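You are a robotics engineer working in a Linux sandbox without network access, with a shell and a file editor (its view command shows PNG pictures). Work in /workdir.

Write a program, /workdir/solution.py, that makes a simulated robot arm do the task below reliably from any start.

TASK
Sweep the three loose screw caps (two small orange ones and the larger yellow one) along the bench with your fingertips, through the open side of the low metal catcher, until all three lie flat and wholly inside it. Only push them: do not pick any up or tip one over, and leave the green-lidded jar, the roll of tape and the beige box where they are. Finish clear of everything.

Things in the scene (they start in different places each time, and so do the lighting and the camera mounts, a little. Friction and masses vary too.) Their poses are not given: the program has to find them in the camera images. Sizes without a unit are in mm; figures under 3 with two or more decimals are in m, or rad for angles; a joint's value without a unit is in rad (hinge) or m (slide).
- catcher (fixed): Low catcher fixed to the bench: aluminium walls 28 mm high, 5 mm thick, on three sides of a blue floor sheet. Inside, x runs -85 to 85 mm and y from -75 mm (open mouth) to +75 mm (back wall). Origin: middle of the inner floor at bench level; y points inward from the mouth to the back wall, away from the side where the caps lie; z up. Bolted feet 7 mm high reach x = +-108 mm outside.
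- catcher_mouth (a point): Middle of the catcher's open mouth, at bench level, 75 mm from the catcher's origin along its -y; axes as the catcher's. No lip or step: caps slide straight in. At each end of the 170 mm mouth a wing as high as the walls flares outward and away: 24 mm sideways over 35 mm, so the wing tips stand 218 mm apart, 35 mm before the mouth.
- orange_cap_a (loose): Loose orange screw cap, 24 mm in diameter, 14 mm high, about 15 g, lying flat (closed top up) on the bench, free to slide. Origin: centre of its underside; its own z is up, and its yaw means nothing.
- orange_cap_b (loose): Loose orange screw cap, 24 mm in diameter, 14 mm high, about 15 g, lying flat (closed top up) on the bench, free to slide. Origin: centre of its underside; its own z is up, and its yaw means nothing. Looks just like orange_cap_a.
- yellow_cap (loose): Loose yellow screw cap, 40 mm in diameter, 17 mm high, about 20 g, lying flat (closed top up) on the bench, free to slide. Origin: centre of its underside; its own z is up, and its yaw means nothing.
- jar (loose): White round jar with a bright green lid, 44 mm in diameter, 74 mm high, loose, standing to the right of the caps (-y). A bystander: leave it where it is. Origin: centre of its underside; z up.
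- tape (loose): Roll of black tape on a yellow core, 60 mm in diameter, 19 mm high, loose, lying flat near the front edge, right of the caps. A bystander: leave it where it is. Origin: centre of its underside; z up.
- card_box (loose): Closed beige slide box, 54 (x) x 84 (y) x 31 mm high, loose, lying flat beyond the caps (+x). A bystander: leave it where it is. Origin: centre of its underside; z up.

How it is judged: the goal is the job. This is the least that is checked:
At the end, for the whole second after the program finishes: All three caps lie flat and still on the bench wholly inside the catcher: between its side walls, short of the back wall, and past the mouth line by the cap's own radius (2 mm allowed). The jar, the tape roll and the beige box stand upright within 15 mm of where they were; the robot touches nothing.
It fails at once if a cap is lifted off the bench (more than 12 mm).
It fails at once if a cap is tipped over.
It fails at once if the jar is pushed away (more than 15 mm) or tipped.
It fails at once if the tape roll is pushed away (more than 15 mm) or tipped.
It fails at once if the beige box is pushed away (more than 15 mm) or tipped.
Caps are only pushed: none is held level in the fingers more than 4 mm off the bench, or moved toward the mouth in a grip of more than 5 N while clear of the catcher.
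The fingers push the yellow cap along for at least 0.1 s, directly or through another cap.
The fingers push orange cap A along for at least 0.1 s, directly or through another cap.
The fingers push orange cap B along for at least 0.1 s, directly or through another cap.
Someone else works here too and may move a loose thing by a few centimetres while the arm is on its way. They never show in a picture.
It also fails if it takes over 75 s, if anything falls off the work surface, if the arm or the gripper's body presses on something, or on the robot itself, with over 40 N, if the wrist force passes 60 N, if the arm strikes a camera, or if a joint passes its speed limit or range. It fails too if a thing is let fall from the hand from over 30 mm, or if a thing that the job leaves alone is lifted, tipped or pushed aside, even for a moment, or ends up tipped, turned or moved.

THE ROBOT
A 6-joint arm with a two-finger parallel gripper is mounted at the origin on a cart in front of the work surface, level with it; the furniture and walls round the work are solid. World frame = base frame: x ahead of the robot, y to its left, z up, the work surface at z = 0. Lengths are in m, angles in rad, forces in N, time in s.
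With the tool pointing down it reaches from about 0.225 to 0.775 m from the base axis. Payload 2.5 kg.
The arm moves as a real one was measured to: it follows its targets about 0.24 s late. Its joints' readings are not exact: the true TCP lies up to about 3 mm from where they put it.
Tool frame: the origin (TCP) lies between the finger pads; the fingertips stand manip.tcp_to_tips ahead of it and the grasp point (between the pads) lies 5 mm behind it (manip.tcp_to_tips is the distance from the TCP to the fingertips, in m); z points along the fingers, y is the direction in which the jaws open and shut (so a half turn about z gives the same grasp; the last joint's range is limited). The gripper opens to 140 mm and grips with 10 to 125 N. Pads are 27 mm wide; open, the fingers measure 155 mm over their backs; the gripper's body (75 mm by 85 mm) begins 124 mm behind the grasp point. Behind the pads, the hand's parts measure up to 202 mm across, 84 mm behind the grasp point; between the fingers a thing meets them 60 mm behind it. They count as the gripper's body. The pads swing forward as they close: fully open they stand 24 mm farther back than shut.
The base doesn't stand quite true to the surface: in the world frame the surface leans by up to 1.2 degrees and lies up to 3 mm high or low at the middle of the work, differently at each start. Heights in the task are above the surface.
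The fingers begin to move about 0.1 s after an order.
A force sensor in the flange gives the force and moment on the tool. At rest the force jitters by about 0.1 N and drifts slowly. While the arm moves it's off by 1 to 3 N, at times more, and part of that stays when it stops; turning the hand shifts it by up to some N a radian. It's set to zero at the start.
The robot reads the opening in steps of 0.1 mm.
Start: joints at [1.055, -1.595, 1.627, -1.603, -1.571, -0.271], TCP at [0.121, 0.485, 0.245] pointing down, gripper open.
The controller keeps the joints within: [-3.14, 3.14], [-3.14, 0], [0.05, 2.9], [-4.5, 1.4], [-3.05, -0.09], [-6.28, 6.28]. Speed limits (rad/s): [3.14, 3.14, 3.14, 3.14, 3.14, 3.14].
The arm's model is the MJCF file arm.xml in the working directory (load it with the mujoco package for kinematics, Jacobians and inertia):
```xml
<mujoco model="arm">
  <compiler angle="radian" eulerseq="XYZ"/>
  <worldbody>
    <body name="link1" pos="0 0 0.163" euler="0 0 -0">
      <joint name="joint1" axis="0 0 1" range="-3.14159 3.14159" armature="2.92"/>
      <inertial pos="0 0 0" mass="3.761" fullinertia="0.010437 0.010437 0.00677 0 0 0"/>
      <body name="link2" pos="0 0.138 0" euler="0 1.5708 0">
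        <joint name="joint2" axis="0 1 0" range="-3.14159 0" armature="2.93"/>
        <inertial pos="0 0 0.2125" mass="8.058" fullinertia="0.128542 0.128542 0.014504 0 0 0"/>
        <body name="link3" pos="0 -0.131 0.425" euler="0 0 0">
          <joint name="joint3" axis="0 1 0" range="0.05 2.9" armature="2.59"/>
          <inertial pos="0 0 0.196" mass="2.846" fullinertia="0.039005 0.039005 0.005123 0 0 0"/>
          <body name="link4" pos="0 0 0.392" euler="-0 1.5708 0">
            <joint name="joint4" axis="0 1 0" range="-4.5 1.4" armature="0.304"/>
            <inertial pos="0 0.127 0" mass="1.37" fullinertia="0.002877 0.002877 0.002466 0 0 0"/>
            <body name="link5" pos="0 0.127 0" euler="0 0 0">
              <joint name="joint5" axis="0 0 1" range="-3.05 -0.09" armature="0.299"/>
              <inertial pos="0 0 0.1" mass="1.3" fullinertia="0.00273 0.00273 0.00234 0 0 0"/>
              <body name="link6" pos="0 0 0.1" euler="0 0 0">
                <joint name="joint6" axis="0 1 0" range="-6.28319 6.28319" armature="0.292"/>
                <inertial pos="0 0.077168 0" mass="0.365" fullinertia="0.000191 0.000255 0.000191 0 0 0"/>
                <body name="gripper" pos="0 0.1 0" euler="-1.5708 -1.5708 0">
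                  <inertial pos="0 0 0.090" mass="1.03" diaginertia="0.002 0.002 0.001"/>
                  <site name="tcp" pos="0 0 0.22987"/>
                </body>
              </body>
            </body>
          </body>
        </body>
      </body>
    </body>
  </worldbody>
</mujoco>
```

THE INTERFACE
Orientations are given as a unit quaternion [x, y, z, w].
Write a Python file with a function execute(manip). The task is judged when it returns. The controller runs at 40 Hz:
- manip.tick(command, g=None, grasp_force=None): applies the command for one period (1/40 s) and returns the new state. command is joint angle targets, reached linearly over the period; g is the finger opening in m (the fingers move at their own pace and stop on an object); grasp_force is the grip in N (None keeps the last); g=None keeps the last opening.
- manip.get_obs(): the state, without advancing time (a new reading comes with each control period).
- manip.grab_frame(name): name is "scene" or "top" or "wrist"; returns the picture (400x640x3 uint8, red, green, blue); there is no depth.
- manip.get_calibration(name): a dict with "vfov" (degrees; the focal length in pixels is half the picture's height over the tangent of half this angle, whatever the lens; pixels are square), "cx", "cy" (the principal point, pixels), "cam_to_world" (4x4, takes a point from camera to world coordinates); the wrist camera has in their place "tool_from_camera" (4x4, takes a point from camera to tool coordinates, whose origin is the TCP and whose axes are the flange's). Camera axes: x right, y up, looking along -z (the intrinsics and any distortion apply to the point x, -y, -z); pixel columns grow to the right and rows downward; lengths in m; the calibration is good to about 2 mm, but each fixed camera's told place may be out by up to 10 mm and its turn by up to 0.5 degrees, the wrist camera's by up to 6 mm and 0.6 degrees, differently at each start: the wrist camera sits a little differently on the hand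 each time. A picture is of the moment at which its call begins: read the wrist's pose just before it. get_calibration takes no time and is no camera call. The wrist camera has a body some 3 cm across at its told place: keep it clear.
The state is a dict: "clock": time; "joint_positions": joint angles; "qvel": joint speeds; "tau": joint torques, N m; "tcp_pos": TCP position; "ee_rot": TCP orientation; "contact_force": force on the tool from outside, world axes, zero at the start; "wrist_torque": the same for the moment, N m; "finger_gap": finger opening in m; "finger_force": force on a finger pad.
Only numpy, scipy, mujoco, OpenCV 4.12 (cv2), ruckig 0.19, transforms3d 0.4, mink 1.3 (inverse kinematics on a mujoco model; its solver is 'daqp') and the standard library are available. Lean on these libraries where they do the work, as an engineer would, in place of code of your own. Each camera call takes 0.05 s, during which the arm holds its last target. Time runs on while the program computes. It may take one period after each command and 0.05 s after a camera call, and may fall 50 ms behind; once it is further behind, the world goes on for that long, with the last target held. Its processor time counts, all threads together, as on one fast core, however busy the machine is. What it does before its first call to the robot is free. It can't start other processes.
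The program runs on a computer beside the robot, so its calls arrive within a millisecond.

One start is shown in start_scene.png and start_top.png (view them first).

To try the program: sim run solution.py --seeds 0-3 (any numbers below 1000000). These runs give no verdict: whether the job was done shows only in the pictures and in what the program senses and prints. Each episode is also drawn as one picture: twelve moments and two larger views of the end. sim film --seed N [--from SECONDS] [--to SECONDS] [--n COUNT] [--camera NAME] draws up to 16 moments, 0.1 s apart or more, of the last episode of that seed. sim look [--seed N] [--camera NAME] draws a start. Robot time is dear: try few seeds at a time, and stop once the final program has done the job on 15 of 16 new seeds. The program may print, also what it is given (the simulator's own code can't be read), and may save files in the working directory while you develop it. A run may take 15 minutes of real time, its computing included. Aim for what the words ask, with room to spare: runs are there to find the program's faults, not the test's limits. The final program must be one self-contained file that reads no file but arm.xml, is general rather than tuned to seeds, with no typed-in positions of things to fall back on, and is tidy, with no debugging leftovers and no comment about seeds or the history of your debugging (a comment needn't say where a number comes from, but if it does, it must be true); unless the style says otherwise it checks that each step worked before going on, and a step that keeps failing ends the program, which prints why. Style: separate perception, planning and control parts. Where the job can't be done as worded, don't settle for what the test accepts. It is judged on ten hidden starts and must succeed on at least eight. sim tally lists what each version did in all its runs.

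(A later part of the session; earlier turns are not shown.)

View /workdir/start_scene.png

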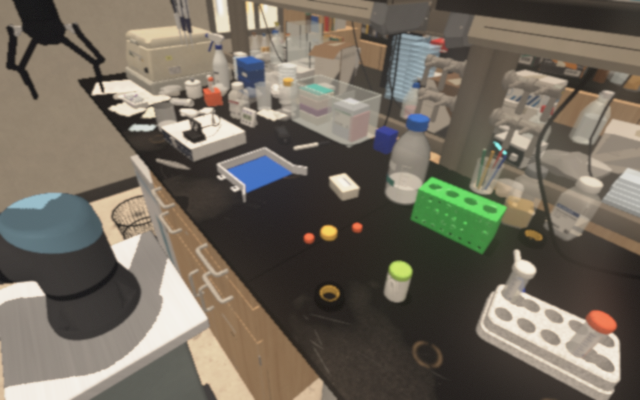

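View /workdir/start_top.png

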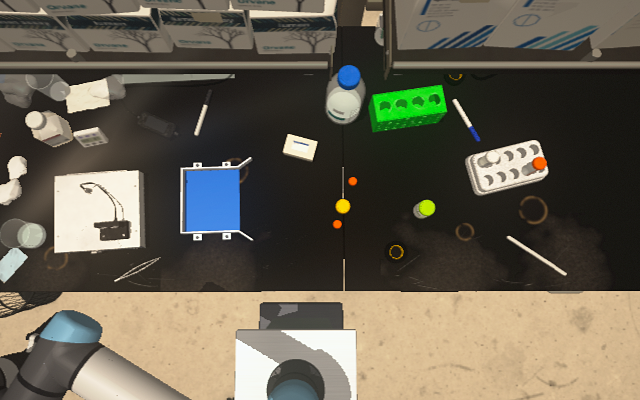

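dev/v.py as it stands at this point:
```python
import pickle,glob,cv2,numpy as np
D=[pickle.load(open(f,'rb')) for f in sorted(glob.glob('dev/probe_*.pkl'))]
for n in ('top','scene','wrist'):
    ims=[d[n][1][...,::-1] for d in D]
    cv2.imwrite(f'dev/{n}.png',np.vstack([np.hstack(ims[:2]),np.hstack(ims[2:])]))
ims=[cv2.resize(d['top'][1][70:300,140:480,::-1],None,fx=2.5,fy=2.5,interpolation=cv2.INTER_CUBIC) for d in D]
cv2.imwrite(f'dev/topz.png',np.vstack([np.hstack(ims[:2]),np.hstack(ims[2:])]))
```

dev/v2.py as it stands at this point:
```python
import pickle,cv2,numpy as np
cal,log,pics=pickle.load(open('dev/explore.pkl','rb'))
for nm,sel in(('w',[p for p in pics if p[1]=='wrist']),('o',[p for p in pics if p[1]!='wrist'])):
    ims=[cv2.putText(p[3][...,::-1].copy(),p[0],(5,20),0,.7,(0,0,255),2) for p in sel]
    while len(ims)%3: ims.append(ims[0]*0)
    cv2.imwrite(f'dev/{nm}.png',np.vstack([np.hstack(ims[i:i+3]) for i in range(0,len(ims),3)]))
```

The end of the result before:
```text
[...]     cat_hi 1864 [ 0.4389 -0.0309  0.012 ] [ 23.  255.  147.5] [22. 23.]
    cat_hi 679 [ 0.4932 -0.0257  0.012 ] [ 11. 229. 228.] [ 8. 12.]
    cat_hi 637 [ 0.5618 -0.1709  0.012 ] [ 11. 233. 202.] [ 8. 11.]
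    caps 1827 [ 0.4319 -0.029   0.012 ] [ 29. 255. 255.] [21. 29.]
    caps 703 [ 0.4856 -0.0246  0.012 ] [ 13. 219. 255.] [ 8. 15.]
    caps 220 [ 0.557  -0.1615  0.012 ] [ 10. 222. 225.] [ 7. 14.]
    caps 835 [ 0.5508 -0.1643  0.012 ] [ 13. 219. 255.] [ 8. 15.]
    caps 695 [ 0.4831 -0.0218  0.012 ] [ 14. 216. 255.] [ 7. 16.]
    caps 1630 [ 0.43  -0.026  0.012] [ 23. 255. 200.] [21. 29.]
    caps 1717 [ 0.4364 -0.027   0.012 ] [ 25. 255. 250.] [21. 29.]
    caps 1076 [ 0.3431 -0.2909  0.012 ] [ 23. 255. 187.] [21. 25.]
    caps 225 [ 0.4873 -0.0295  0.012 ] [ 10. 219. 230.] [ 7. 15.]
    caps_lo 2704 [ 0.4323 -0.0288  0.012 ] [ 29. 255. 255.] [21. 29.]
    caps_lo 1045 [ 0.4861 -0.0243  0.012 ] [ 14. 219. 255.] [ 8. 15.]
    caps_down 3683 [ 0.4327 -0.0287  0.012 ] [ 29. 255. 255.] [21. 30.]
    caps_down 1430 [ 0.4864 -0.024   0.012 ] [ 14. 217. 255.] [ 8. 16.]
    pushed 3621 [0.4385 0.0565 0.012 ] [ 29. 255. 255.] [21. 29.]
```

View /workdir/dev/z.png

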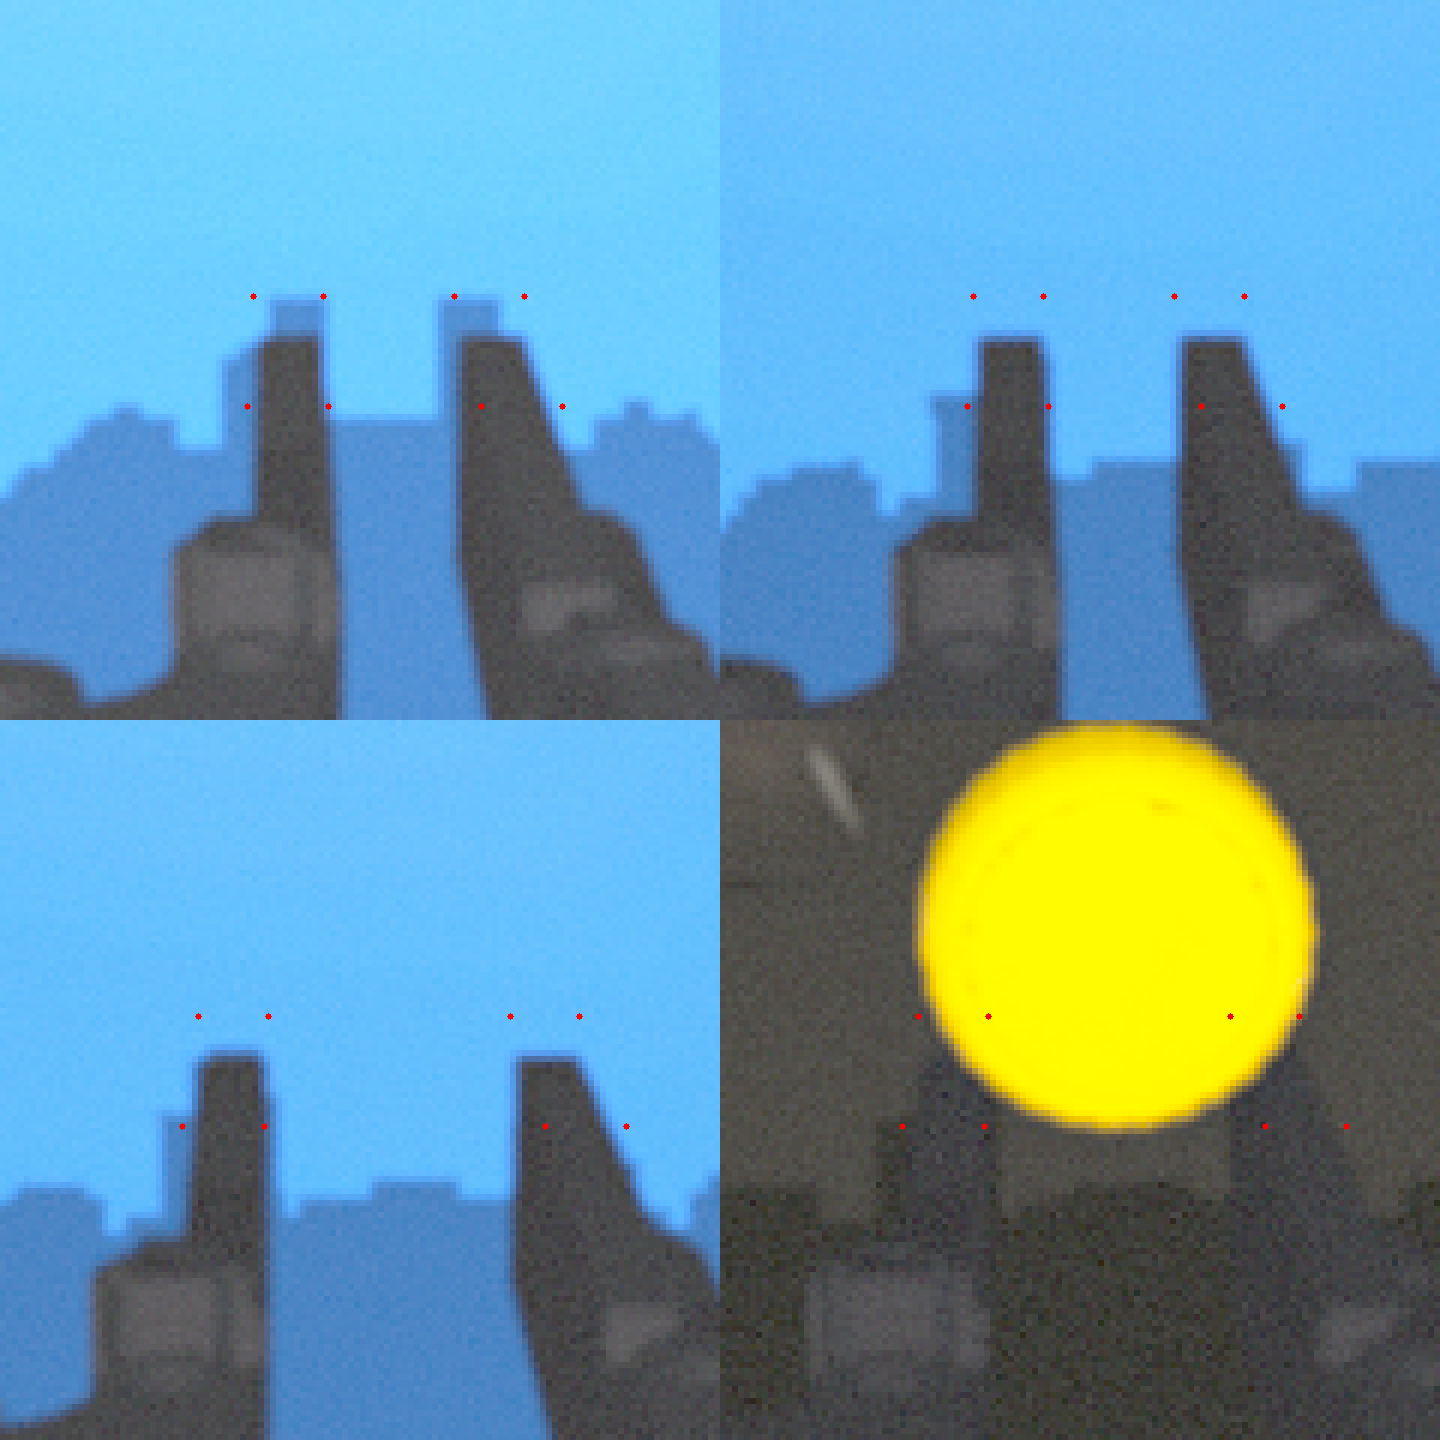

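```bash
cd /workdir; cat > solution.py <<'E'
"""Sweep three screw caps into the catcher with the fingertips.

The fingers are held less than a cap's width apart and moved edge first, so that the
cap seats itself against their two leading edges and can be steered without a grip.
The top camera gives the layout, the wrist camera the exact places, and light touches
the height of the bench. Units are m, rad, s and N. A hand pose is (x, y, z, yaw): the
place of the fingertips, pointing down, and the direction of the tool's x axis.
"""
import itertools
from collections import deque
from dataclasses import dataclass

import cv2
import mink
import mujoco
import numpy as np
import ruckig
from scipy.optimize import linear_sum_assignment
from scipy.spatial.transform import Rotation

# Sizes of things.
CAP_RADIUS = {"orange": 0.012, "yellow": 0.020}
CAP_HEIGHT = 0.014
JAR_RADIUS, JAR_HEIGHT = 0.022, 0.074
TAPE_RADIUS, TAPE_HEIGHT = 0.030, 0.019
BOX_SIZE, BOX_HEIGHT = np.array([0.054, 0.084]), 0.031
FLOOR_SIZE = np.array([0.150, 0.170])  # the catcher's depth and width
WING = np.array([0.035, 0.024])  # how far a wing runs ahead of the mouth and sideways
WALL_THICKNESS = 0.005
PAD_WIDTH, PAD_THICKNESS = 0.027, 0.007
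INVENTORY = {"orange": 2, "yellow": 1, "jar": 1, "tape": 1, "box": 1}

# Finger openings for pushing, well below the caps' diameters.
PUSH_GAP = {"orange": 0.014, "yellow": 0.026}


class Setback(Exception):
    """A step went wrong, and may be tried again."""


class Failure(Exception):
    """The job cannot be finished."""


def unit(yaw):
    return np.stack([np.cos(yaw), np.sin(yaw)], axis=-1)


def bearing(vector):
    return np.arctan2(vector[..., 1], vector[..., 0])


def wrap(angle):
    return (angle + np.pi) % (2 * np.pi) - np.pi


def turn(yaw):
    return np.array([unit(yaw), unit(yaw + np.pi / 2)]).T


@dataclass(eq=False)
class Thing:
    """Something on the bench. The catcher's yaw points from its mouth to its back."""
    kind: str
    xy: np.ndarray
    yaw: float = 0.0

    def to_local(self, xy):
        return (xy - self.xy) @ turn(self.yaw)

    def to_world(self, xy):
        return self.xy + np.asarray(xy) @ turn(self.yaw).T


# --------------------------------------------------------------------------------------
# Perception
# --------------------------------------------------------------------------------------

MAP_CELL = 0.001
MAP_LIMITS = np.array([[0.1, -0.7], [0.8, 0.7]])  # the area ahead of the robot, in reach

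# Colour ranges in OpenCV's HSV.
WARM = (2, 140, 80), (33, 255, 255)
LIME = (31, 110, 90), (50, 255, 255)
BLUE = (95, 120, 60), (122, 255, 255)
PALE = (0, 0, 95), (180, 110, 255)
ORANGE_HUE_LIMIT = 17


class Bench:
    """The plane of the bench, fitted to the points where the fingertips touched it."""
    MAX_OFFSET = 0.013
    MAX_SLOPE = 0.023

    def __init__(self):
        self.touches = np.empty((0, 3))
        self.centre = np.zeros(3)
        self.slope = np.zeros(2)

    def add_touch(self, point):
        self.touches = np.vstack([self.touches, point])
        self.centre = self.touches.mean(axis=0)
        spread = self.touches - self.centre
        # The ridge term keeps the plane level in directions the touches do not span.
        normal = spread[:, :2].T @ spread[:, :2] + 0.02**2 * np.eye(2)
        self.slope = np.linalg.solve(normal, spread[:, :2].T @ spread[:, 2])

    def height(self, xy):
        return self.centre[2] + (xy - self.centre[:2]) @ self.slope

    def doubt(self, xy):
        """The most by which height(xy) may be wrong."""
        if not len(self.touches):
            return self.MAX_OFFSET
        return self.MAX_SLOPE * np.linalg.norm(self.touches[:, :2] - xy, axis=1).min()


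def projection(calibration, pose, rows):
    """The 3x4 matrix from points to pixels for a camera at the given 4x4 pose."""
    focal = rows / 2 / np.tan(np.radians(calibration["vfov"]) / 2)
    lens = np.array([[focal, 0, calibration["cx"]], [0, focal, calibration["cy"]], [0, 0, 1]])
    return lens @ np.diag([1.0, -1.0, -1.0]) @ np.linalg.inv(pose)[:3]


def transform(matrix, points):
    return cv2.perspectiveTransform(np.array([points], float), matrix)[0]


class View:
    """One picture, which can be laid out as a map of any level above the bench."""

    def __init__(self, image, calibration, pose, bench):
        self.hsv = cv2.cvtColor(image, cv2.COLOR_RGB2HSV)
        self.bench = bench
        rows, cols = image.shape[:2]
        self.projection = projection(calibration, pose, rows)
        corners = [[0, 0], [cols, 0], [0, rows], [cols, rows]]
        covered = np.clip(transform(np.linalg.inv(self._homography(0)), corners), *MAP_LIMITS)
        self.origin = covered.min(axis=0)
        self.size = [int(span / MAP_CELL) + 1 for span in np.ptp(covered, axis=0)]

    def _homography(self, level):
        plane = [*self.bench.slope, self.bench.height(np.zeros(2)) + level]
        return self.projection @ np.array([[1, 0, 0], [0, 1, 0], plane, [0, 0, 1]])

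    def map(self, colour, *levels):
        """The cells that show the colour at every level.

        With the levels of a thing's base and top, this is the thing's footprint.
        """
        mask = cv2.inRange(self.hsv, *colour)
        grid = np.diag([MAP_CELL, MAP_CELL, 1.0])
        grid[:2, 2] = self.origin
        layers = [cv2.warpPerspective(mask, self._homography(level) @ grid, self.size,
                                      flags=cv2.INTER_LINEAR | cv2.WARP_INVERSE_MAP)
                  for level in levels]
        return (np.minimum.reduce(layers) > 127).astype(np.uint8)

    def to_world(self, cell):
        return self.origin + MAP_CELL * np.asarray(cell)

    def hue_across(self, xy, radius, level):
        """The hue of a disc, taken from its least washed-out parts."""
        ring = xy + 0.8 * radius * unit(np.linspace(0, 2 * np.pi, 24))
        pixels = np.round(transform(self._homography(level), ring)).astype(int)
        cols, rows = np.clip(pixels, 0, np.array(self.hsv.shape[1::-1]) - 1).T
        return np.percentile(self.hsv[rows, cols, 0], 25)


def outlines(cells, min_area=0.0):
    contours = cv2.findContours(cells, cv2.RETR_EXTERNAL, cv2.CHAIN_APPROX_SIMPLE)[0]
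    return [c for c in contours if cv2.contourArea(c) * MAP_CELL**2 >= min_area]


def find_rectangles(view, cells, kind, size, tolerance):
    """Patches of the given (short, long) size; their yaw lies along the short side."""
    found = []
    for outline in outlines(cells, 0.5 * size.prod()):
        centre, sides, degrees = cv2.minAreaRect(outline)
        yaw = np.radians(degrees) + (np.pi / 2 if sides[0] > sides[1] else 0)
        filled = cv2.contourArea(cv2.convexHull(outline)) / np.prod(sides)
        if np.abs(np.sort(sides) * MAP_CELL - size).max() < tolerance and filled > 0.85:
            found.append(Thing(kind, view.to_world(centre), yaw))
    return found


def find_circles(view, cells, kind, radii, fill):
    """Round patches whose radius, and share of coloured cells, lie in the given ranges."""
    found = []
    for outline in outlines(cells):
        centre, radius = cv2.minEnclosingCircle(outline)
        if not radii[0] < radius * MAP_CELL < radii[1]:
            continue
        x, y, w, h = cv2.boundingRect(outline)
        area = np.pi * radius**2
        is_round = cv2.contourArea(cv2.convexHull(outline)) > 0.75 * area
        if is_round and fill[0] < cells[y:y + h, x:x + w].sum() / area < fill[1]:
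            found.append(Thing(kind, view.to_world(centre)))
    return found


def find_caps(view):
    """Caps, as the largest discs that fit in the warm patches; this parts touching ones."""
    cells = view.map(WARM, 0, CAP_HEIGHT)
    found = []
    for outline in outlines(cells, 2 * CAP_RADIUS["orange"]**2):
        x, y, w, h = cv2.boundingRect(outline)
        corner = np.array([x - 1, y - 1])
        patch = np.zeros((h + 2, w + 2), np.uint8)
        cv2.drawContours(patch, [outline - corner], 0, 1, cv2.FILLED)
        patch[1:-1, 1:-1] &= cells[y:y + h, x:x + w]
        for _ in range(3):
            depth = cv2.distanceTransform(patch, cv2.DIST_L2, cv2.DIST_MASK_PRECISE)
            _, deepest, _, peak = cv2.minMaxLoc(depth)
            radius = deepest * MAP_CELL
            if radius < 0.75 * CAP_RADIUS["orange"]:
                break
            _, labels, _, centres = cv2.connectedComponentsWithStats(
                (depth > 0.75 * deepest).astype(np.uint8))
            xy = view.to_world(corner + centres[labels[peak[::-1]]])
            is_orange = view.hue_across(xy, radius, CAP_HEIGHT) < ORANGE_HUE_LIMIT
            kind = "orange" if is_orange else "yellow"
            if 0.78 < radius / CAP_RADIUS[kind] < 1.25:
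                found.append(Thing(kind, xy))
            cv2.circle(patch, peak, int(deepest) + 1, 0, cv2.FILLED)
    return found


def find_loose_things(view):
    pale = cv2.morphologyEx(view.map(PALE, 0, BOX_HEIGHT), cv2.MORPH_OPEN, np.ones((5, 5)))
    return (find_caps(view)
            + find_rectangles(view, pale, "box", BOX_SIZE, 0.009)
            + find_circles(view, view.map(LIME, JAR_HEIGHT), "jar", (0.019, 0.029), (0.7, 1.2))
            + find_circles(view, view.map(WARM, TAPE_HEIGHT), "tape", (0.015, 0.024), (0.1, 0.7)))


def find_catcher(view, caps):
    """The catcher, from its blue floor; its mouth is on the side of the caps."""
    floors = find_rectangles(view, view.map(BLUE, 0), "catcher", FLOOR_SIZE, 0.013)
    if len(floors) != 1:
        raise Setback("the catcher's floor was not found")
    catcher = floors[0]
    if np.median([catcher.to_local(cap.xy)[0] for cap in caps]) > 0:
        catcher.yaw += np.pi
    catcher.yaw = wrap(catcher.yaw)
    return catcher


def find_fingertips(image, expected):
    """The pixel midway between the fingers' leading tip edges, seen against blue."""
    corner = np.round(expected).astype(int) - (48, 24)
    blue = image[corner[1]:corner[1] + 48, corner[0]:corner[0] + 96, 2]
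    dark = blue < 0.5 * np.median(blue[:8])
    count, labels, stats, _ = cv2.connectedComponentsWithStats(dark.astype(np.uint8))
    tips = []
    for label in range(1, count):
        top = stats[label, cv2.CC_STAT_TOP]
        if top > 0 and stats[label, cv2.CC_STAT_AREA] > 40:
            tips.append([np.nonzero(labels[top + 1:top + 4] == label)[1].mean(), top])
    if len(tips) != 2 or abs(tips[0][1] - tips[1][1]) > 3:
        raise Setback("the fingertips were not found in the wrist picture")
    return corner + np.mean(tips, axis=0)


class World:
    """What is known of the scene, kept up to date from the top and wrist cameras."""
    MAX_JUMP = 0.12  # a sighting farther than this from a thing is not that thing
    NOISE = {"top": 0.010, "wrist": 0.0}  # smaller changes are not believed

    def __init__(self, manip):
        self.manip = manip
        self.calibration = {name: manip.get_calibration(name) for name in self.NOISE}
        self.top_pose = np.array(self.calibration["top"]["cam_to_world"])
        self.wrist_mount = np.array(self.calibration["wrist"]["tool_from_camera"])
        self.bench = Bench()
        self.catcher = None
        self.things = []

    @property
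    def caps(self):
        return [thing for thing in self.things if thing.kind in CAP_RADIUS]

    def _view(self, name):
        pose = self.top_pose
        if name == "wrist":
            state = self.manip.get_obs()
            tool = np.eye(4)
            tool[:3, :3] = Rotation.from_quat(state["ee_rot"]).as_matrix()
            tool[:3, 3] = state["tcp_pos"]
            pose = tool @ self.wrist_mount
        return View(self.manip.grab_frame(name), self.calibration[name], pose, self.bench)

    def survey(self):
        """Find everything afresh with the top camera, which must have a clear view."""
        view = self._view("top")
        found = find_loose_things(view)
        caps = [thing for thing in found if thing.kind in CAP_RADIUS]
        if not caps:
            raise Setback("no cap was found")
        self.catcher = self.catcher or find_catcher(view, caps)
        # Look-alikes among the clutter lie farther from the caps than the real things.
        middle = np.median([cap.xy for cap in caps], axis=0)
        found.sort(key=lambda thing: np.linalg.norm(thing.xy - middle))
        things = []
        for kind, count in INVENTORY.items():
            matches = [thing for thing in found if thing.kind == kind]
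            if len(matches) < count:
                raise Setback(f"found {len(matches)} of {count} things of kind '{kind}'")
            things += matches[:count]
        self.things = things

    def align_wrist_camera(self):
        """Shift the camera's told mount so that it puts the fingertips where they are."""
        image = self.manip.grab_frame("wrist")
        matrix = projection(self.calibration["wrist"], self.wrist_mount, image.shape[0])
        expected = matrix @ [PAD_WIDTH / 2, 0, self.manip.tcp_to_tips, 1]
        depth = expected[2]
        seen = np.append(find_fingertips(image, expected[:2] / depth), 1) * depth
        self.wrist_mount[:3, 3] -= np.linalg.solve(matrix[:, :3], seen - expected)

    def align_top_camera(self):
        """Measure the catcher from close by, and shift the top camera's world to match."""
        catcher = find_catcher(self._view("wrist"), self.caps)
        shift = catcher.xy - self.catcher.xy
        self.catcher = catcher
        self.top_pose[:2, 3] += shift
        for thing in self.things:
            thing.xy = thing.xy + shift

    def look(self, name):
        """Update the things that the camera sees, and return them."""
        found = find_loose_things(self._view(name))
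        seen = []
        for kind in INVENTORY:
            known = [thing for thing in self.things if thing.kind == kind]
            new = [thing for thing in found if thing.kind == kind]
            if not new:
                continue
            jumps = np.array([[np.linalg.norm(a.xy - b.xy) for b in new] for a in known])
            for i, j in zip(*linear_sum_assignment(np.minimum(jumps, self.MAX_JUMP))):
                if jumps[i, j] < self.MAX_JUMP:
                    seen.append(known[i])
                    if jumps[i, j] >= self.NOISE[name]:
                        known[i].xy, known[i].yaw = new[j].xy, new[j].yaw
        return seen

    def is_home(self, cap):
        """Whether the cap lies inside the catcher, well past the mouth."""
        inward, sideways = self.catcher.to_local(cap.xy)
        half_depth, half_width = FLOOR_SIZE / 2
        return (CAP_RADIUS[cap.kind] + 0.010 - half_depth < inward < half_depth
                and abs(sideways) < half_width)


# --------------------------------------------------------------------------------------
# Planning
# --------------------------------------------------------------------------------------

SLOTS = list(itertools.product((0.025, -0.020), (-0.045, 0.0, 0.045)))  # catcher frame
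RUN_UP = 0.010  # the fingers come down this far short of the cap
MIN_CLEARANCE = 0.004
GOOD_CLEARANCE = 0.020
BYSTANDER_BERTH = 0.005
KNUCKLE_BERTH = 0.030  # extra for the jar, which is tall enough to meet the knuckles
MIN_TURN_RADIUS = 0.050


def seat_distance(cap):
    """How far ahead of the tool's axis a cap's centre is when it rests on both fingers."""
    return PAD_WIDTH / 2 + np.sqrt(CAP_RADIUS[cap.kind]**2 - (PUSH_GAP[cap.kind] / 2)**2)


@dataclass
class Obstacle:
    """A rectangle with a rounded border: a disc, a wall or a box."""
    xy: np.ndarray
    border: float
    yaw: float = 0.0
    half_size: tuple = (0.0, 0.0)

    def distance(self, points):
        outside = np.maximum(np.abs((points - self.xy) @ turn(self.yaw)) - self.half_size, 0)
        return np.hypot(outside[..., 0], outside[..., 1]) - self.border


def untouchables(world):
    """The catcher's walls and the bystanders."""
    depth, width = (FLOOR_SIZE + WALL_THICKNESS) / 2
    side = np.array([[depth, width], [-depth, width], [-depth - WING[0], width + WING[1]]])
    corners = world.catcher.to_world(np.vstack([side[::-1], side * (1, -1)]))
    shapes = [Obstacle((a + b) / 2, WALL_THICKNESS / 2, bearing(b - a),
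                       (np.linalg.norm(b - a) / 2, 0.0))
              for a, b in zip(corners, corners[1:])]
    for thing in world.things:
        if thing.kind == "box":
            shapes.append(Obstacle(thing.xy, BYSTANDER_BERTH, thing.yaw, tuple(BOX_SIZE / 2)))
        elif thing.kind == "tape":
            shapes.append(Obstacle(thing.xy, TAPE_RADIUS + BYSTANDER_BERTH))
        elif thing.kind == "jar":
            shapes.append(Obstacle(thing.xy, JAR_RADIUS + KNUCKLE_BERTH))
    return shapes


def other_caps(world, cap):
    return [Obstacle(c.xy, CAP_RADIUS[c.kind]) for c in world.caps if c is not cap]


def clearance(shapes, points):
    return np.minimum.reduce([shape.distance(points) for shape in shapes])


def finger_clearance(shapes, cap, hand_xy, yaw):
    """The room round the fingers, each of which is covered by a row of three discs."""
    ahead, left = unit(yaw), unit(yaw + np.pi / 2)
    offset = (PUSH_GAP[cap.kind] + PAD_THICKNESS) / 2
    discs = np.array([hand_xy + along * PAD_WIDTH / 3 * ahead + side * offset * left
                      for along in (-1, 0, 1) for side in (-1, 1)])
    return clearance(shapes, discs).min(axis=0) - np.hypot(PAD_WIDTH / 6, PAD_THICKNESS / 2)


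class Push:
    """A cap's way to a slot: a cubic Bezier curve, with the hand facing along it."""
    SAMPLES = 40

    def __init__(self, cap, slot, start_yaw, end_yaw):
        """The last three arguments may be stacks, to describe many ways at once."""
        self.cap, self.course = cap, (slot, start_yaw, end_yaw)
        handle = 0.4 * np.linalg.norm(slot - cap.xy, axis=-1, keepdims=True)
        controls = np.stack([np.broadcast_to(cap.xy, slot.shape), cap.xy + handle * unit(start_yaw),
                             slot - handle * unit(end_yaw), slot], axis=-2)
        t = np.linspace(0, 1, self.SAMPLES)[:, None]
        self.cap_xy = np.hstack([(1 - t)**3, 3 * t * (1 - t)**2, 3 * t**2 * (1 - t), t**3]) @ controls
        tangent = np.hstack([(1 - t)**2, 2 * t * (1 - t), t**2]) @ np.diff(controls, axis=-2)
        self.yaw = np.unwrap(bearing(tangent))
        self.hand_xy = self.cap_xy - seat_distance(cap) * unit(self.yaw)
        self.landing = self.hand_xy[..., 0, :] - RUN_UP * unit(start_yaw)
        self.steps = np.linalg.norm(np.diff(self.cap_xy, axis=-2), axis=-1)
        self.stations = np.insert(np.cumsum(self.steps, axis=-1), 0, 0, axis=-1)

    def room(self, shapes):
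        """The clearances of the cap and of the fingers at each sample."""
        return (clearance(shapes, self.cap_xy) - CAP_RADIUS[self.cap.kind],
                finger_clearance(shapes, self.cap, self.hand_xy, self.yaw))

    def room_ahead(self, world, station):
        """The least clearance from anything over the rest of the way."""
        shapes = untouchables(world) + other_caps(world, self.cap)
        return np.minimum(*self.room(shapes))[self.stations >= min(station, self.stations[-1])].min()

    def cost(self, world):
        """Low for a short, straight, roomy way; infinite for an unsafe one."""
        fixed, caps = untouchables(world), other_caps(world, self.cap)
        cap_room, finger_room = self.room(fixed)
        landing_room = finger_clearance(fixed + caps, self.cap, self.landing, self.yaw[..., 0])
        turns = np.abs(np.diff(self.yaw))
        # A cap that already lies close to something may leave, but not come closer.
        safe = ((cap_room.min(axis=-1) > np.minimum(MIN_CLEARANCE, cap_room[..., 0] - 0.001))
                & (finger_room.min(axis=-1) > MIN_CLEARANCE) & (landing_room > MIN_CLEARANCE)
                & (turns * MIN_TURN_RADIUS < self.steps).all(axis=-1))

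        def crowding(room):
            return np.maximum(1 - room / GOOD_CLEARANCE, 0)**2

        slot_depth = world.catcher.to_local(self.cap_xy[..., -1, :])[..., 0]
        cost = (self.stations[..., -1] + 0.1 * turns.sum(axis=-1) - 5 * slot_depth
                + 2 * crowding(np.minimum(cap_room, finger_room).min(axis=-1))
                + crowding(np.minimum(*self.room(caps)).min(axis=-1))
                + crowding(landing_room))
        return np.where(safe, cost, np.inf)

    def hand_at(self, station):
        """The hand's (xy, yaw) once the cap has come this far; negative in the run-up."""
        x, y, yaw = (np.interp(station, self.stations, v) for v in (*self.hand_xy.T, self.yaw))
        return np.array([x, y]) + min(station, 0) * unit(yaw), yaw

    def updated(self):
        """The same course, from where the cap is now."""
        return Push(self.cap, *self.course)


def plan_push(world):
    """The best push for any cap that is still outside the catcher."""
    best, best_cost = None, np.inf
    for cap in world.caps:
        if world.is_home(cap):
            continue
        courses = []
        for slot in world.catcher.to_world(SLOTS):
            direct = bearing(slot - cap.xy)
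            squared_up = direct + wrap(world.catcher.yaw - direct) * np.array([0, 0.5, 1, 1.5])
            courses += itertools.product([slot], direct + np.radians(range(-75, 76, 15)), squared_up)
        costs = Push(cap, *map(np.array, zip(*courses))).cost(world)
        if costs.min() < best_cost:
            best, best_cost = Push(cap, *courses[costs.argmin()]), costs.min()
    if best is None:
        raise Setback("no cap has a safe way to the catcher")
    return best


# --------------------------------------------------------------------------------------
# Control
# --------------------------------------------------------------------------------------

PERIOD = 1 / 40


def profile(start, goal, speed, acceleration, start_speed=None, end_speed=None):
    """A jerk-limited straight move, as one position per control period."""
    request = ruckig.InputParameter(len(start))
    request.current_position, request.target_position = list(start), list(goal)
    request.current_velocity = start_speed or [0.0] * len(start)
    request.target_velocity = end_speed or [0.0] * len(start)
    request.max_velocity, request.max_acceleration = list(speed), list(acceleration)
    request.max_jerk = [10 * limit for limit in acceleration]
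    request.synchronization = ruckig.Synchronization.Phase
    trajectory = ruckig.Trajectory(len(start))
    ruckig.Ruckig(len(start)).calculate(request, trajectory)
    count = max(1, int(np.ceil(trajectory.duration / PERIOD)))
    times = np.linspace(0, trajectory.duration, count + 1)[1:]
    return np.array([trajectory.at_time(t)[0] for t in times])


class Arm:
    """Moves the downward-pointing hand, and watches the wrist force as it does."""
    SPEED = (0.35, 0.35, 0.25, 1.4)
    ACCELERATION = (1.0, 1.0, 1.0, 4.0)
    BUMP_FORCE = 12.0
    TOUCH_FORCE = 2.5
    TOUCH_SPEED = 0.005

    def __init__(self, manip):
        self.configuration = mink.Configuration(mujoco.MjModel.from_xml_path("arm.xml"))
        self.task = mink.FrameTask("tcp", "site", position_cost=1.0, orientation_cost=1.0)
        self.manip = manip
        self.state = manip.get_obs()
        self.configuration.update(self.state["joint_positions"])
        self.forces = deque([self.state["contact_force"]], maxlen=12)
        self.target = self.pose
        self.gap = None

    @property
    def pose(self):
        tool_x = Rotation.from_quat(self.state["ee_rot"]).apply([1, 0, 0])
        return np.append(self.state["tcp_pos"] - [0, 0, self.manip.tcp_to_tips], bearing(tool_x))

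    def _command(self, pose):
        """Command one period; return the force's change over the last few periods."""
        rotation = mink.SO3.from_z_radians(pose[3]) @ mink.SO3.from_x_radians(np.pi)
        tcp = pose[:3] + np.array([0, 0, self.manip.tcp_to_tips])
        self.task.set_target(mink.SE3.from_rotation_and_translation(rotation, tcp))
        for _ in range(2):
            velocity = mink.solve_ik(self.configuration, [self.task], PERIOD, "daqp", damping=1e-8)
            self.configuration.integrate_inplace(velocity, PERIOD)
        self.state = self.manip.tick(self.configuration.q, self.gap)
        self.target = np.array(pose)
        self.forces.append(self.state["contact_force"])
        return self.forces[-1] - np.median(self.forces, axis=0)

    def step(self, pose):
        """Command one period; on a bump, go back to just before where it happened."""
        if np.linalg.norm(self._command(pose)) > self.BUMP_FORCE:
            here = self.pose
            lead = self.target[:3] - here[:3]
            here[:3] -= 0.003 * lead / max(np.linalg.norm(lead), 1e-6)
            for _ in range(self.forces.maxlen):
                self._command(here)
            raise Setback("the hand bumped into something")

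    def move(self, xy, z, yaw):
        goal = [*xy, z, yaw]
        for pose in profile(self.target, goal, self.SPEED, self.ACCELERATION):
            self.step(pose)

    def settle(self, tolerance):
        """Wait for the arm to catch up with its target, and the fingers with theirs."""
        for _ in range(int(2 / PERIOD)):
            error = self.pose - self.target
            if (np.linalg.norm(error[:3]) < tolerance and abs(wrap(error[3])) < 0.02
                    and (self.gap is None or abs(self.state["finger_gap"] - self.gap) < 0.001)):
                return
            self.step(self.target)
        raise Setback("the hand did not reach its target")

    def touch_down(self, lowest, rebound):
        """Sink until the fingertips touch, rise by the rebound, and return the point."""
        while self.target[2] > lowest:
            if self._command(self.target - [0, 0, self.TOUCH_SPEED * PERIOD, 0])[2] < self.TOUCH_FORCE:
                continue
            point = self.pose[:3]
            raised = np.array([*self.target[:2], point[2] + rebound, self.target[3]])
            # The arm's lag makes a real contact grow for a moment longer.
            if max(self._command(raised)[2] for _ in range(6)) > 1.5 * self.TOUCH_FORCE:
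                return point
        raise Setback("the fingertips did not find the bench")


# --------------------------------------------------------------------------------------
# The job
# --------------------------------------------------------------------------------------

# Heights of the fingertips above the bench.
TRAVEL_HEIGHT = 0.105
HOVER_HEIGHT = 0.035
PUSH_HEIGHT = 0.004

SEATING_SPEED, PUSH_SPEED, PUSH_ACCELERATION = 0.03, 0.09, 0.2
PERIODS_PER_LOOK = 16
LOOK_BACK = 0.025  # from this far behind the landing spot, the fingers do not hide it
MAX_SETBACKS = 4  # in a row
LAST_START = 66.0  # a push begun later would not end in time


class Sweeper:
    """The steps of the job, each of them checked."""

    def __init__(self, manip):
        self.arm = Arm(manip)
        self.world = World(manip)
        self.start_pose = self.arm.pose
        self.needs_survey = False

    def run(self):
        self.persist(self.world.survey)
        self.persist(self.measure_catcher)
        while not self.persist(self.advance):
            pass

    def persist(self, step):
        for _ in range(MAX_SETBACKS):
            try:
                return step()
            except Setback as setback:
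                reason = setback
                self.report(f"setback: {reason}")
                self.rise()
        raise Failure(f"{MAX_SETBACKS} setbacks in a row, the last: {reason}")

    def report(self, message):
        print(f"[{self.arm.state['clock']:4.1f} s] {message}")

    def move(self, xy, height, yaw):
        self.arm.move(xy, self.world.bench.height(xy) + height, yaw)

    def rise(self):
        xy, z, yaw = self.arm.target[:2], *self.arm.target[2:]
        if z < self.world.bench.height(xy) + TRAVEL_HEIGHT - 0.01:
            self.move(xy, TRAVEL_HEIGHT, yaw)

    def look(self, tolerance):
        """Come to rest, update the world, and return what the wrist camera sees."""
        self.arm.settle(tolerance)
        self.world.look("top")
        return self.world.look("wrist")

    def land(self, xy, yaw):
        """Feel for the bench, and end with the fingertips just above it."""
        bench = self.world.bench
        expected, margin = bench.height(xy), bench.doubt(xy) + 0.002
        self.move(xy, margin, yaw)
        self.arm.settle(0.0015)
        bench.add_touch(self.arm.touch_down(expected - margin - 0.004, PUSH_HEIGHT))

    def measure_catcher(self):
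        """Touch the catcher's floor, and align both cameras from there."""
        catcher = self.world.catcher
        xy = catcher.to_world([-0.015, 0.0])
        self.arm.gap = PUSH_GAP["yellow"]
        self.move(xy, TRAVEL_HEIGHT, catcher.yaw)
        self.land(xy, catcher.yaw)
        self.world.align_wrist_camera()
        self.world.align_top_camera()
        self.rise()

    def advance(self):
        """Push one cap home; return True once all are seen to be there."""
        if self.needs_survey:
            self.arm.move(self.start_pose[:2], *self.start_pose[2:])
            self.arm.settle(0.01)
            self.world.survey()
            self.needs_survey = False
        if all(map(self.world.is_home, self.world.caps)) and self.confirm():
            return True
        if self.arm.state["clock"] > LAST_START:
            raise Failure("there is no time left for another push")
        push = self.approach()
        try:
            self.sweep(push)
        finally:
            self.withdraw()
        self.require_seen([push.cap], self.look(0.015))
        if not self.world.is_home(push.cap):
            raise Setback(f"the {push.cap.kind} cap did not end up in the catcher")
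        self.report(f"{push.cap.kind} cap pushed home")
        return False

    def require_seen(self, caps, seen):
        for cap in caps:
            if cap not in seen:
                self.needs_survey = True
                raise Setback(f"the {cap.kind} cap is not where it was expected")

    def approach(self):
        """Choose a push, and bring the fingertips down behind its cap."""
        push = plan_push(self.world)
        for _ in range(MAX_SETBACKS):
            self.arm.gap = PUSH_GAP[push.cap.kind]
            vantage, yaw = push.hand_at(-RUN_UP - LOOK_BACK)
            self.move(vantage, TRAVEL_HEIGHT, yaw)
            self.require_seen([push.cap], self.look(0.005))
            revised = self.revise(push, 0.012)
            if revised:
                self.move(revised.landing, HOVER_HEIGHT, yaw)
                self.require_seen([push.cap], self.look(0.003))
                revised = self.revise(revised, 0.005)
            if revised:
                self.land(revised.landing, yaw)
                return revised
            self.report("something has moved: planning again")
            self.rise()
            push = plan_push(self.world)
        raise Setback("the scene keeps changing")

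    def revise(self, push, tolerance):
        """The push fitted to the latest sightings, or None if that will not do."""
        revised = push.updated()
        holds = (np.linalg.norm(revised.landing - push.landing) < tolerance
                 and np.isfinite(revised.cost(self.world))
                 and revised.room_ahead(self.world, 0) > min(push.planned_room, 0.008) - 0.006)
        revised.planned_room = push.planned_room
        return revised if holds else None

    def sweep(self, push):
        """Seat the cap gently and drive it to its slot, looking at it on the way."""
        seated = min(0.005, push.stations[-1] / 4)
        limit = [PUSH_ACCELERATION]
        stations = np.vstack([
            profile([-RUN_UP], [seated], [SEATING_SPEED], limit, end_speed=[SEATING_SPEED]),
            profile([seated], push.stations[-1:], [PUSH_SPEED], limit, start_speed=[SEATING_SPEED])])
        for count, station in enumerate(stations[:, 0]):
            if count % PERIODS_PER_LOOK == 0:
                self.check_sweep(push, station)
            xy, yaw = push.hand_at(station)
            self.arm.step([*xy, self.world.bench.height(xy) + PUSH_HEIGHT, yaw])
        self.arm.settle(0.003)

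    def check_sweep(self, push, station):
        cap, pose = push.cap, self.arm.pose
        seat = Thing("seat", pose[:2] + seat_distance(cap) * unit(pose[3]), pose[3])
        if station > RUN_UP:
            cap.xy = seat.xy
        self.require_seen([cap], self.world.look("wrist"))
        ahead, aside = seat.to_local(cap.xy)
        if abs(ahead) > 2 * RUN_UP or abs(aside) > PUSH_GAP[cap.kind] / 2:
            raise Setback(f"the {cap.kind} cap is not in front of the fingers")
        if push.room_ahead(self.world, station) < min(push.planned_room, 0.006) - 0.006:
            raise Setback("something has come into the way")

    def withdraw(self):
        """Back away from the cap before rising, so as not to drag it up."""
        self.arm.settle(0.003)
        xy, yaw = self.arm.target[:2], self.arm.target[3]
        self.move(xy - RUN_UP * unit(yaw), PUSH_HEIGHT + 0.001, yaw)
        self.rise()

    def confirm(self):
        """Look into the catcher from above its mouth; True if all the caps are home."""
        catcher = self.world.catcher
        self.move(catcher.to_world([-FLOOR_SIZE[0] / 2, 0.0]), TRAVEL_HEIGHT, catcher.yaw)
        self.require_seen(self.world.caps, self.look(0.001))
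        return all(map(self.world.is_home, self.world.caps))


def execute(manip):
    cv2.setNumThreads(1)
    sweeper = Sweeper(manip)
    try:
        sweeper.run()
    except (Failure, Setback) as reason:
        sweeper.report(f"stopped: {reason}")
        return
    for cap in sweeper.world.caps:
        inward, sideways = 1000 * sweeper.world.catcher.to_local(cap.xy)
        sweeper.report(f"done: {cap.kind} cap {inward:+.0f} mm inward and "
                       f"{sideways:+.0f} mm sideways of the catcher's middle")
E
python - <<'E'
s=open('solution.py').read()
s=s.replace('''        raise Setback("no cap has a safe way to the catcher")
    return best''','''        raise Setback("no cap has a safe way to the catcher")
    best.planned_room = best.room_ahead(world, 0)
    return best''')
s=s.replace('''    def __init__(self, cap, slot, start_yaw, end_yaw):
        """The last three arguments may be stacks, to describe many ways at once."""
        self.cap, self.course = cap, (slot, start_yaw, end_yaw)
''','''    def __init__(self, cap, slot, start_yaw, end_yaw, planned_room=0.0):
        """The slot and the yaws may be stacks, to describe many ways at once."""
        self.cap, self.course = cap, (slot, start_yaw, end_yaw)
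        self.planned_room = planned_room
''')
s=s.replace("return Push(self.cap, *self.course)","return Push(self.cap, *self.course, self.planned_room)")
s=s.replace("        revised.planned_room = push.planned_room\n","")
open('solution.py','w').write(s)
E
cat > dev/off.py <<'E'
import pickle,glob,sys,time,numpy as np,cv2
sys.path.insert(0,'.')
import solution as S
from scipy.spatial.transform import Rotation as Rot
cv2.setNumThreads(1)
np.set_printoptions(precision=4,suppress=True,linewidth=150)
class M:
    tcp_to_tips=.014
    def get_calibration(s,n): return s.cal[n]
    def grab_frame(s,n): return s.im
    def get_obs(s): return s.o
show=lambda L:[(t.kind,*np.round(t.xy*1e3,1).tolist()) for t in L]
for f in sorted(glob.glob('dev/probe_*.pkl')):
    d=pickle.load(open(f,'rb')); m=M(); m.cal={n:d[n][0] for n in('top','wrist')}; m.im=d['top'][1]
    w=S.World(m); t=time.time(); print(show(S.find_loose_things(w._view('top'))),time.time()-t)
    w.survey(); print(w.catcher)
    for k in range(3):
        t=time.time();p=S.plan_push(w); print('  ',p.cap.kind,w.catcher.to_local(p.course[0]),np.degrees(p.course[1:]),p.planned_room,p.cost(w),time.time()-t); p.cap.xy=p.course[0]
cal,log,pics=pickle.load(open('dev/explore.pkl','rb'))
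m=M();m.cal=cal;w=S.World(m);m.im=pics[0][3];w.survey();print(show(w.things))
w.bench.add_touch([.494,.206,.0072]);w.bench.add_touch([.438,-.068,.0036])
_,_,m.o,m.im=[p for p in pics if p[0]=='cat_low26'][0]
a=w.wrist_mount.copy();w.align_wrist_camera();print(w.wrist_mount[:3,3]-a[:3,3]);w.align_top_camera();print(w.catcher,show(w.things))
for tag,c,m.o,m.im in pics:
    if c!='scene': t=time.time();print(tag,c,show(S.find_loose_things(w._view(c))),round(time.time()-t,3))
E
python dev/off.py
```

```text
[('orange', 543.9, -84.4), ('orange', 420.9, -109.7), ('yellow', 490.2, -160.3), ('box', 643.9, -91.8), ('jar', 506.7, -339.5), ('tape', 354.8, -296.1)] 0.11980557441711426
Thing(kind='catcher', xy=array([0.4605, 0.215 ]), yaw=np.float64(1.6146278845333706))
   orange [ 0.025 -0.   ] [104.5894 104.5894] 0.03479489713526384 0.210141359281916 0.14730405807495117
   orange [0.025 0.045] [91.0608 91.0608] 0.02006130610371055 0.22272472583712827 0.08526206016540527
   yellow [ 0.025 -0.045] [87.979 87.979] 0.013000000000000043 0.4017078572396482 0.04054403305053711
[('orange', 491.5, -19.9), ('yellow', 437.9, -23.1), ('orange', 557.1, -165.1), ('box', 645.9, -11.6), ('jar', 497.9, -348.0), ('tape', 340.9, -273.0)] 0.057890892028808594
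Thing(kind='catcher', xy=array([0.4954, 0.2256]), yaw=np.float64(1.3203533236741176))
   yellow [0.025 0.045] [85.9529 85.9529] 0.01902911140238057 0.16212259298494208 0.11489224433898926
   orange [ 0.025 -0.045] [78.2631 78.2631] 0.01908854362663744 0.14327432364412296 0.07842445373535156
   orange [0.025 0.   ] [97.6116 97.6116] 0.012999999999999949 0.4161615671915515 0.04120326042175293
[('orange', 436.7, -50.5), ('orange', 489.1, -62.5), ('yellow', 552.3, -60.1), ('box', 659.2, -82.3), ('jar', 518.0, -342.2), ('tape', 352.5, -262.0)] 0.05707597732543945
Thing(kind='catcher', xy=array([0.478 , 0.2303]), yaw=np.float64(1.3648049443769574))
   orange [ 0.025 -0.   ] [81.3517 81.3517] 0.025361310017912576 0.1837480934015965 0.11225676536560059
   orange [ 0.025 -0.045] [82.9438 78.1976] 0.019625000615065 0.20145678173501688 0.07767820358276367
   yellow [-0.02   0.045] [113.6065 113.6065] 0.02000000000000002 0.4055279744078024 0.03945159912109375
[('yellow', 534.4, -31.6), ('orange', 417.8, -90.1), ('orange', 478.9, -152.6), ('box', 634.3, -99.0), ('jar', 448.3, -335.1), ('tape', 338.0, -248.2)] 0.05867171287536621
Thing(kind='catcher', xy=array([0.4752, 0.2737]), yaw=np.float64(1.794700829784495))
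   yellow [0.025 0.   ] [101.1086 101.1086] 0.028176505902392297 0.21093079125281483 0.22966432571411133
   orange [-0.02  -0.045] [73.3786 73.3786] 0.027999999999999938 0.4696454140500316 0.1729428768157959
   orange [0.025 0.045] [81.8724 99.8506] 0.012523672236298456 0.5048057948385916 0.08434677124023438
[('orange', 491.5, -19.9), ('orange', 557.1, -165.1), ('yellow', 437.9, -23.1), ('jar', 498.0, -348.0), ('tape', 340.9, -273.0), ('box', 645.9, -11.6)]
[ 0.0044 -0.0001  0.0011]
Thing(kind='catcher', xy=array([0.4874, 0.2242]), yaw=np.float64(1.339252579507919)) [('orange', 483.5, -21.3), ('orange', 549.0, -166.5), ('yellow', 429.9, -24.5), ('jar', 489.9, -349.3), ('tape', 332.9, -274.4), ('box', 637.8, -13.0)]
start top [('orange', 483.1, -21.4), ('yellow', 429.8, -24.7), ('orange', 548.3, -166.5), ('box', 636.4, -12.7), ('jar', 489.9, -349.3), ('tape', 332.5, -274.2)] 0.059
cat_open wrist [('orange', 488.1, -20.9), ('yellow', 434.2, -26.4)] 0.022
cat_open top [('orange', 482.8, -22.8), ('orange', 548.2, -166.4), ('box', 636.3, -12.7), ('jar', 489.9, -349.3), ('tape', 332.7, -274.2)] 0.06
cat_14 wrist [] 0.014
cat_14 top [('orange', 483.0, -21.3), ('yellow', 429.4, -24.8), ('orange', 548.5, -166.7), ('box', 636.3, -12.7), ('jar', 489.9, -349.3), ('tape', 332.7, -274.2)] 0.06
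cat_low wrist [] 0.011
cat_low26 wrist [] 0.012
cat_hi wrist [] 0.018
cat_hi wrist [('orange', 490.4, -19.0), ('yellow', 437.8, -24.6)] 0.028
cat_hi wrist [('orange', 489.0, -23.6), ('yellow', 434.8, -28.5), ('orange', 558.5, -170.4)] 0.027
caps wrist [('orange', 485.2, -19.9), ('yellow', 431.7, -24.3), ('box', 636.8, -9.3)] 0.02
caps top [('orange', 548.1, -166.7), ('box', 636.3, -12.7), ('jar', 489.9, -349.3), ('tape', 332.7, -274.2)] 0.058
caps wrist [('orange', 487.2, -19.8), ('yellow', 435.9, -24.4), ('orange', 554.8, -162.7)] 0.028
caps wrist [('yellow', 431.9, -25.6)] 0.027
caps_lo wrist [('orange', 485.5, -19.8), ('yellow', 432.2, -24.0)] 0.015
caps_down wrist [('orange', 485.7, -19.4), ('yellow', 432.3, -23.9)] 0.013
pushed wrist [('yellow', 438.2, 61.7)] 0.02
```

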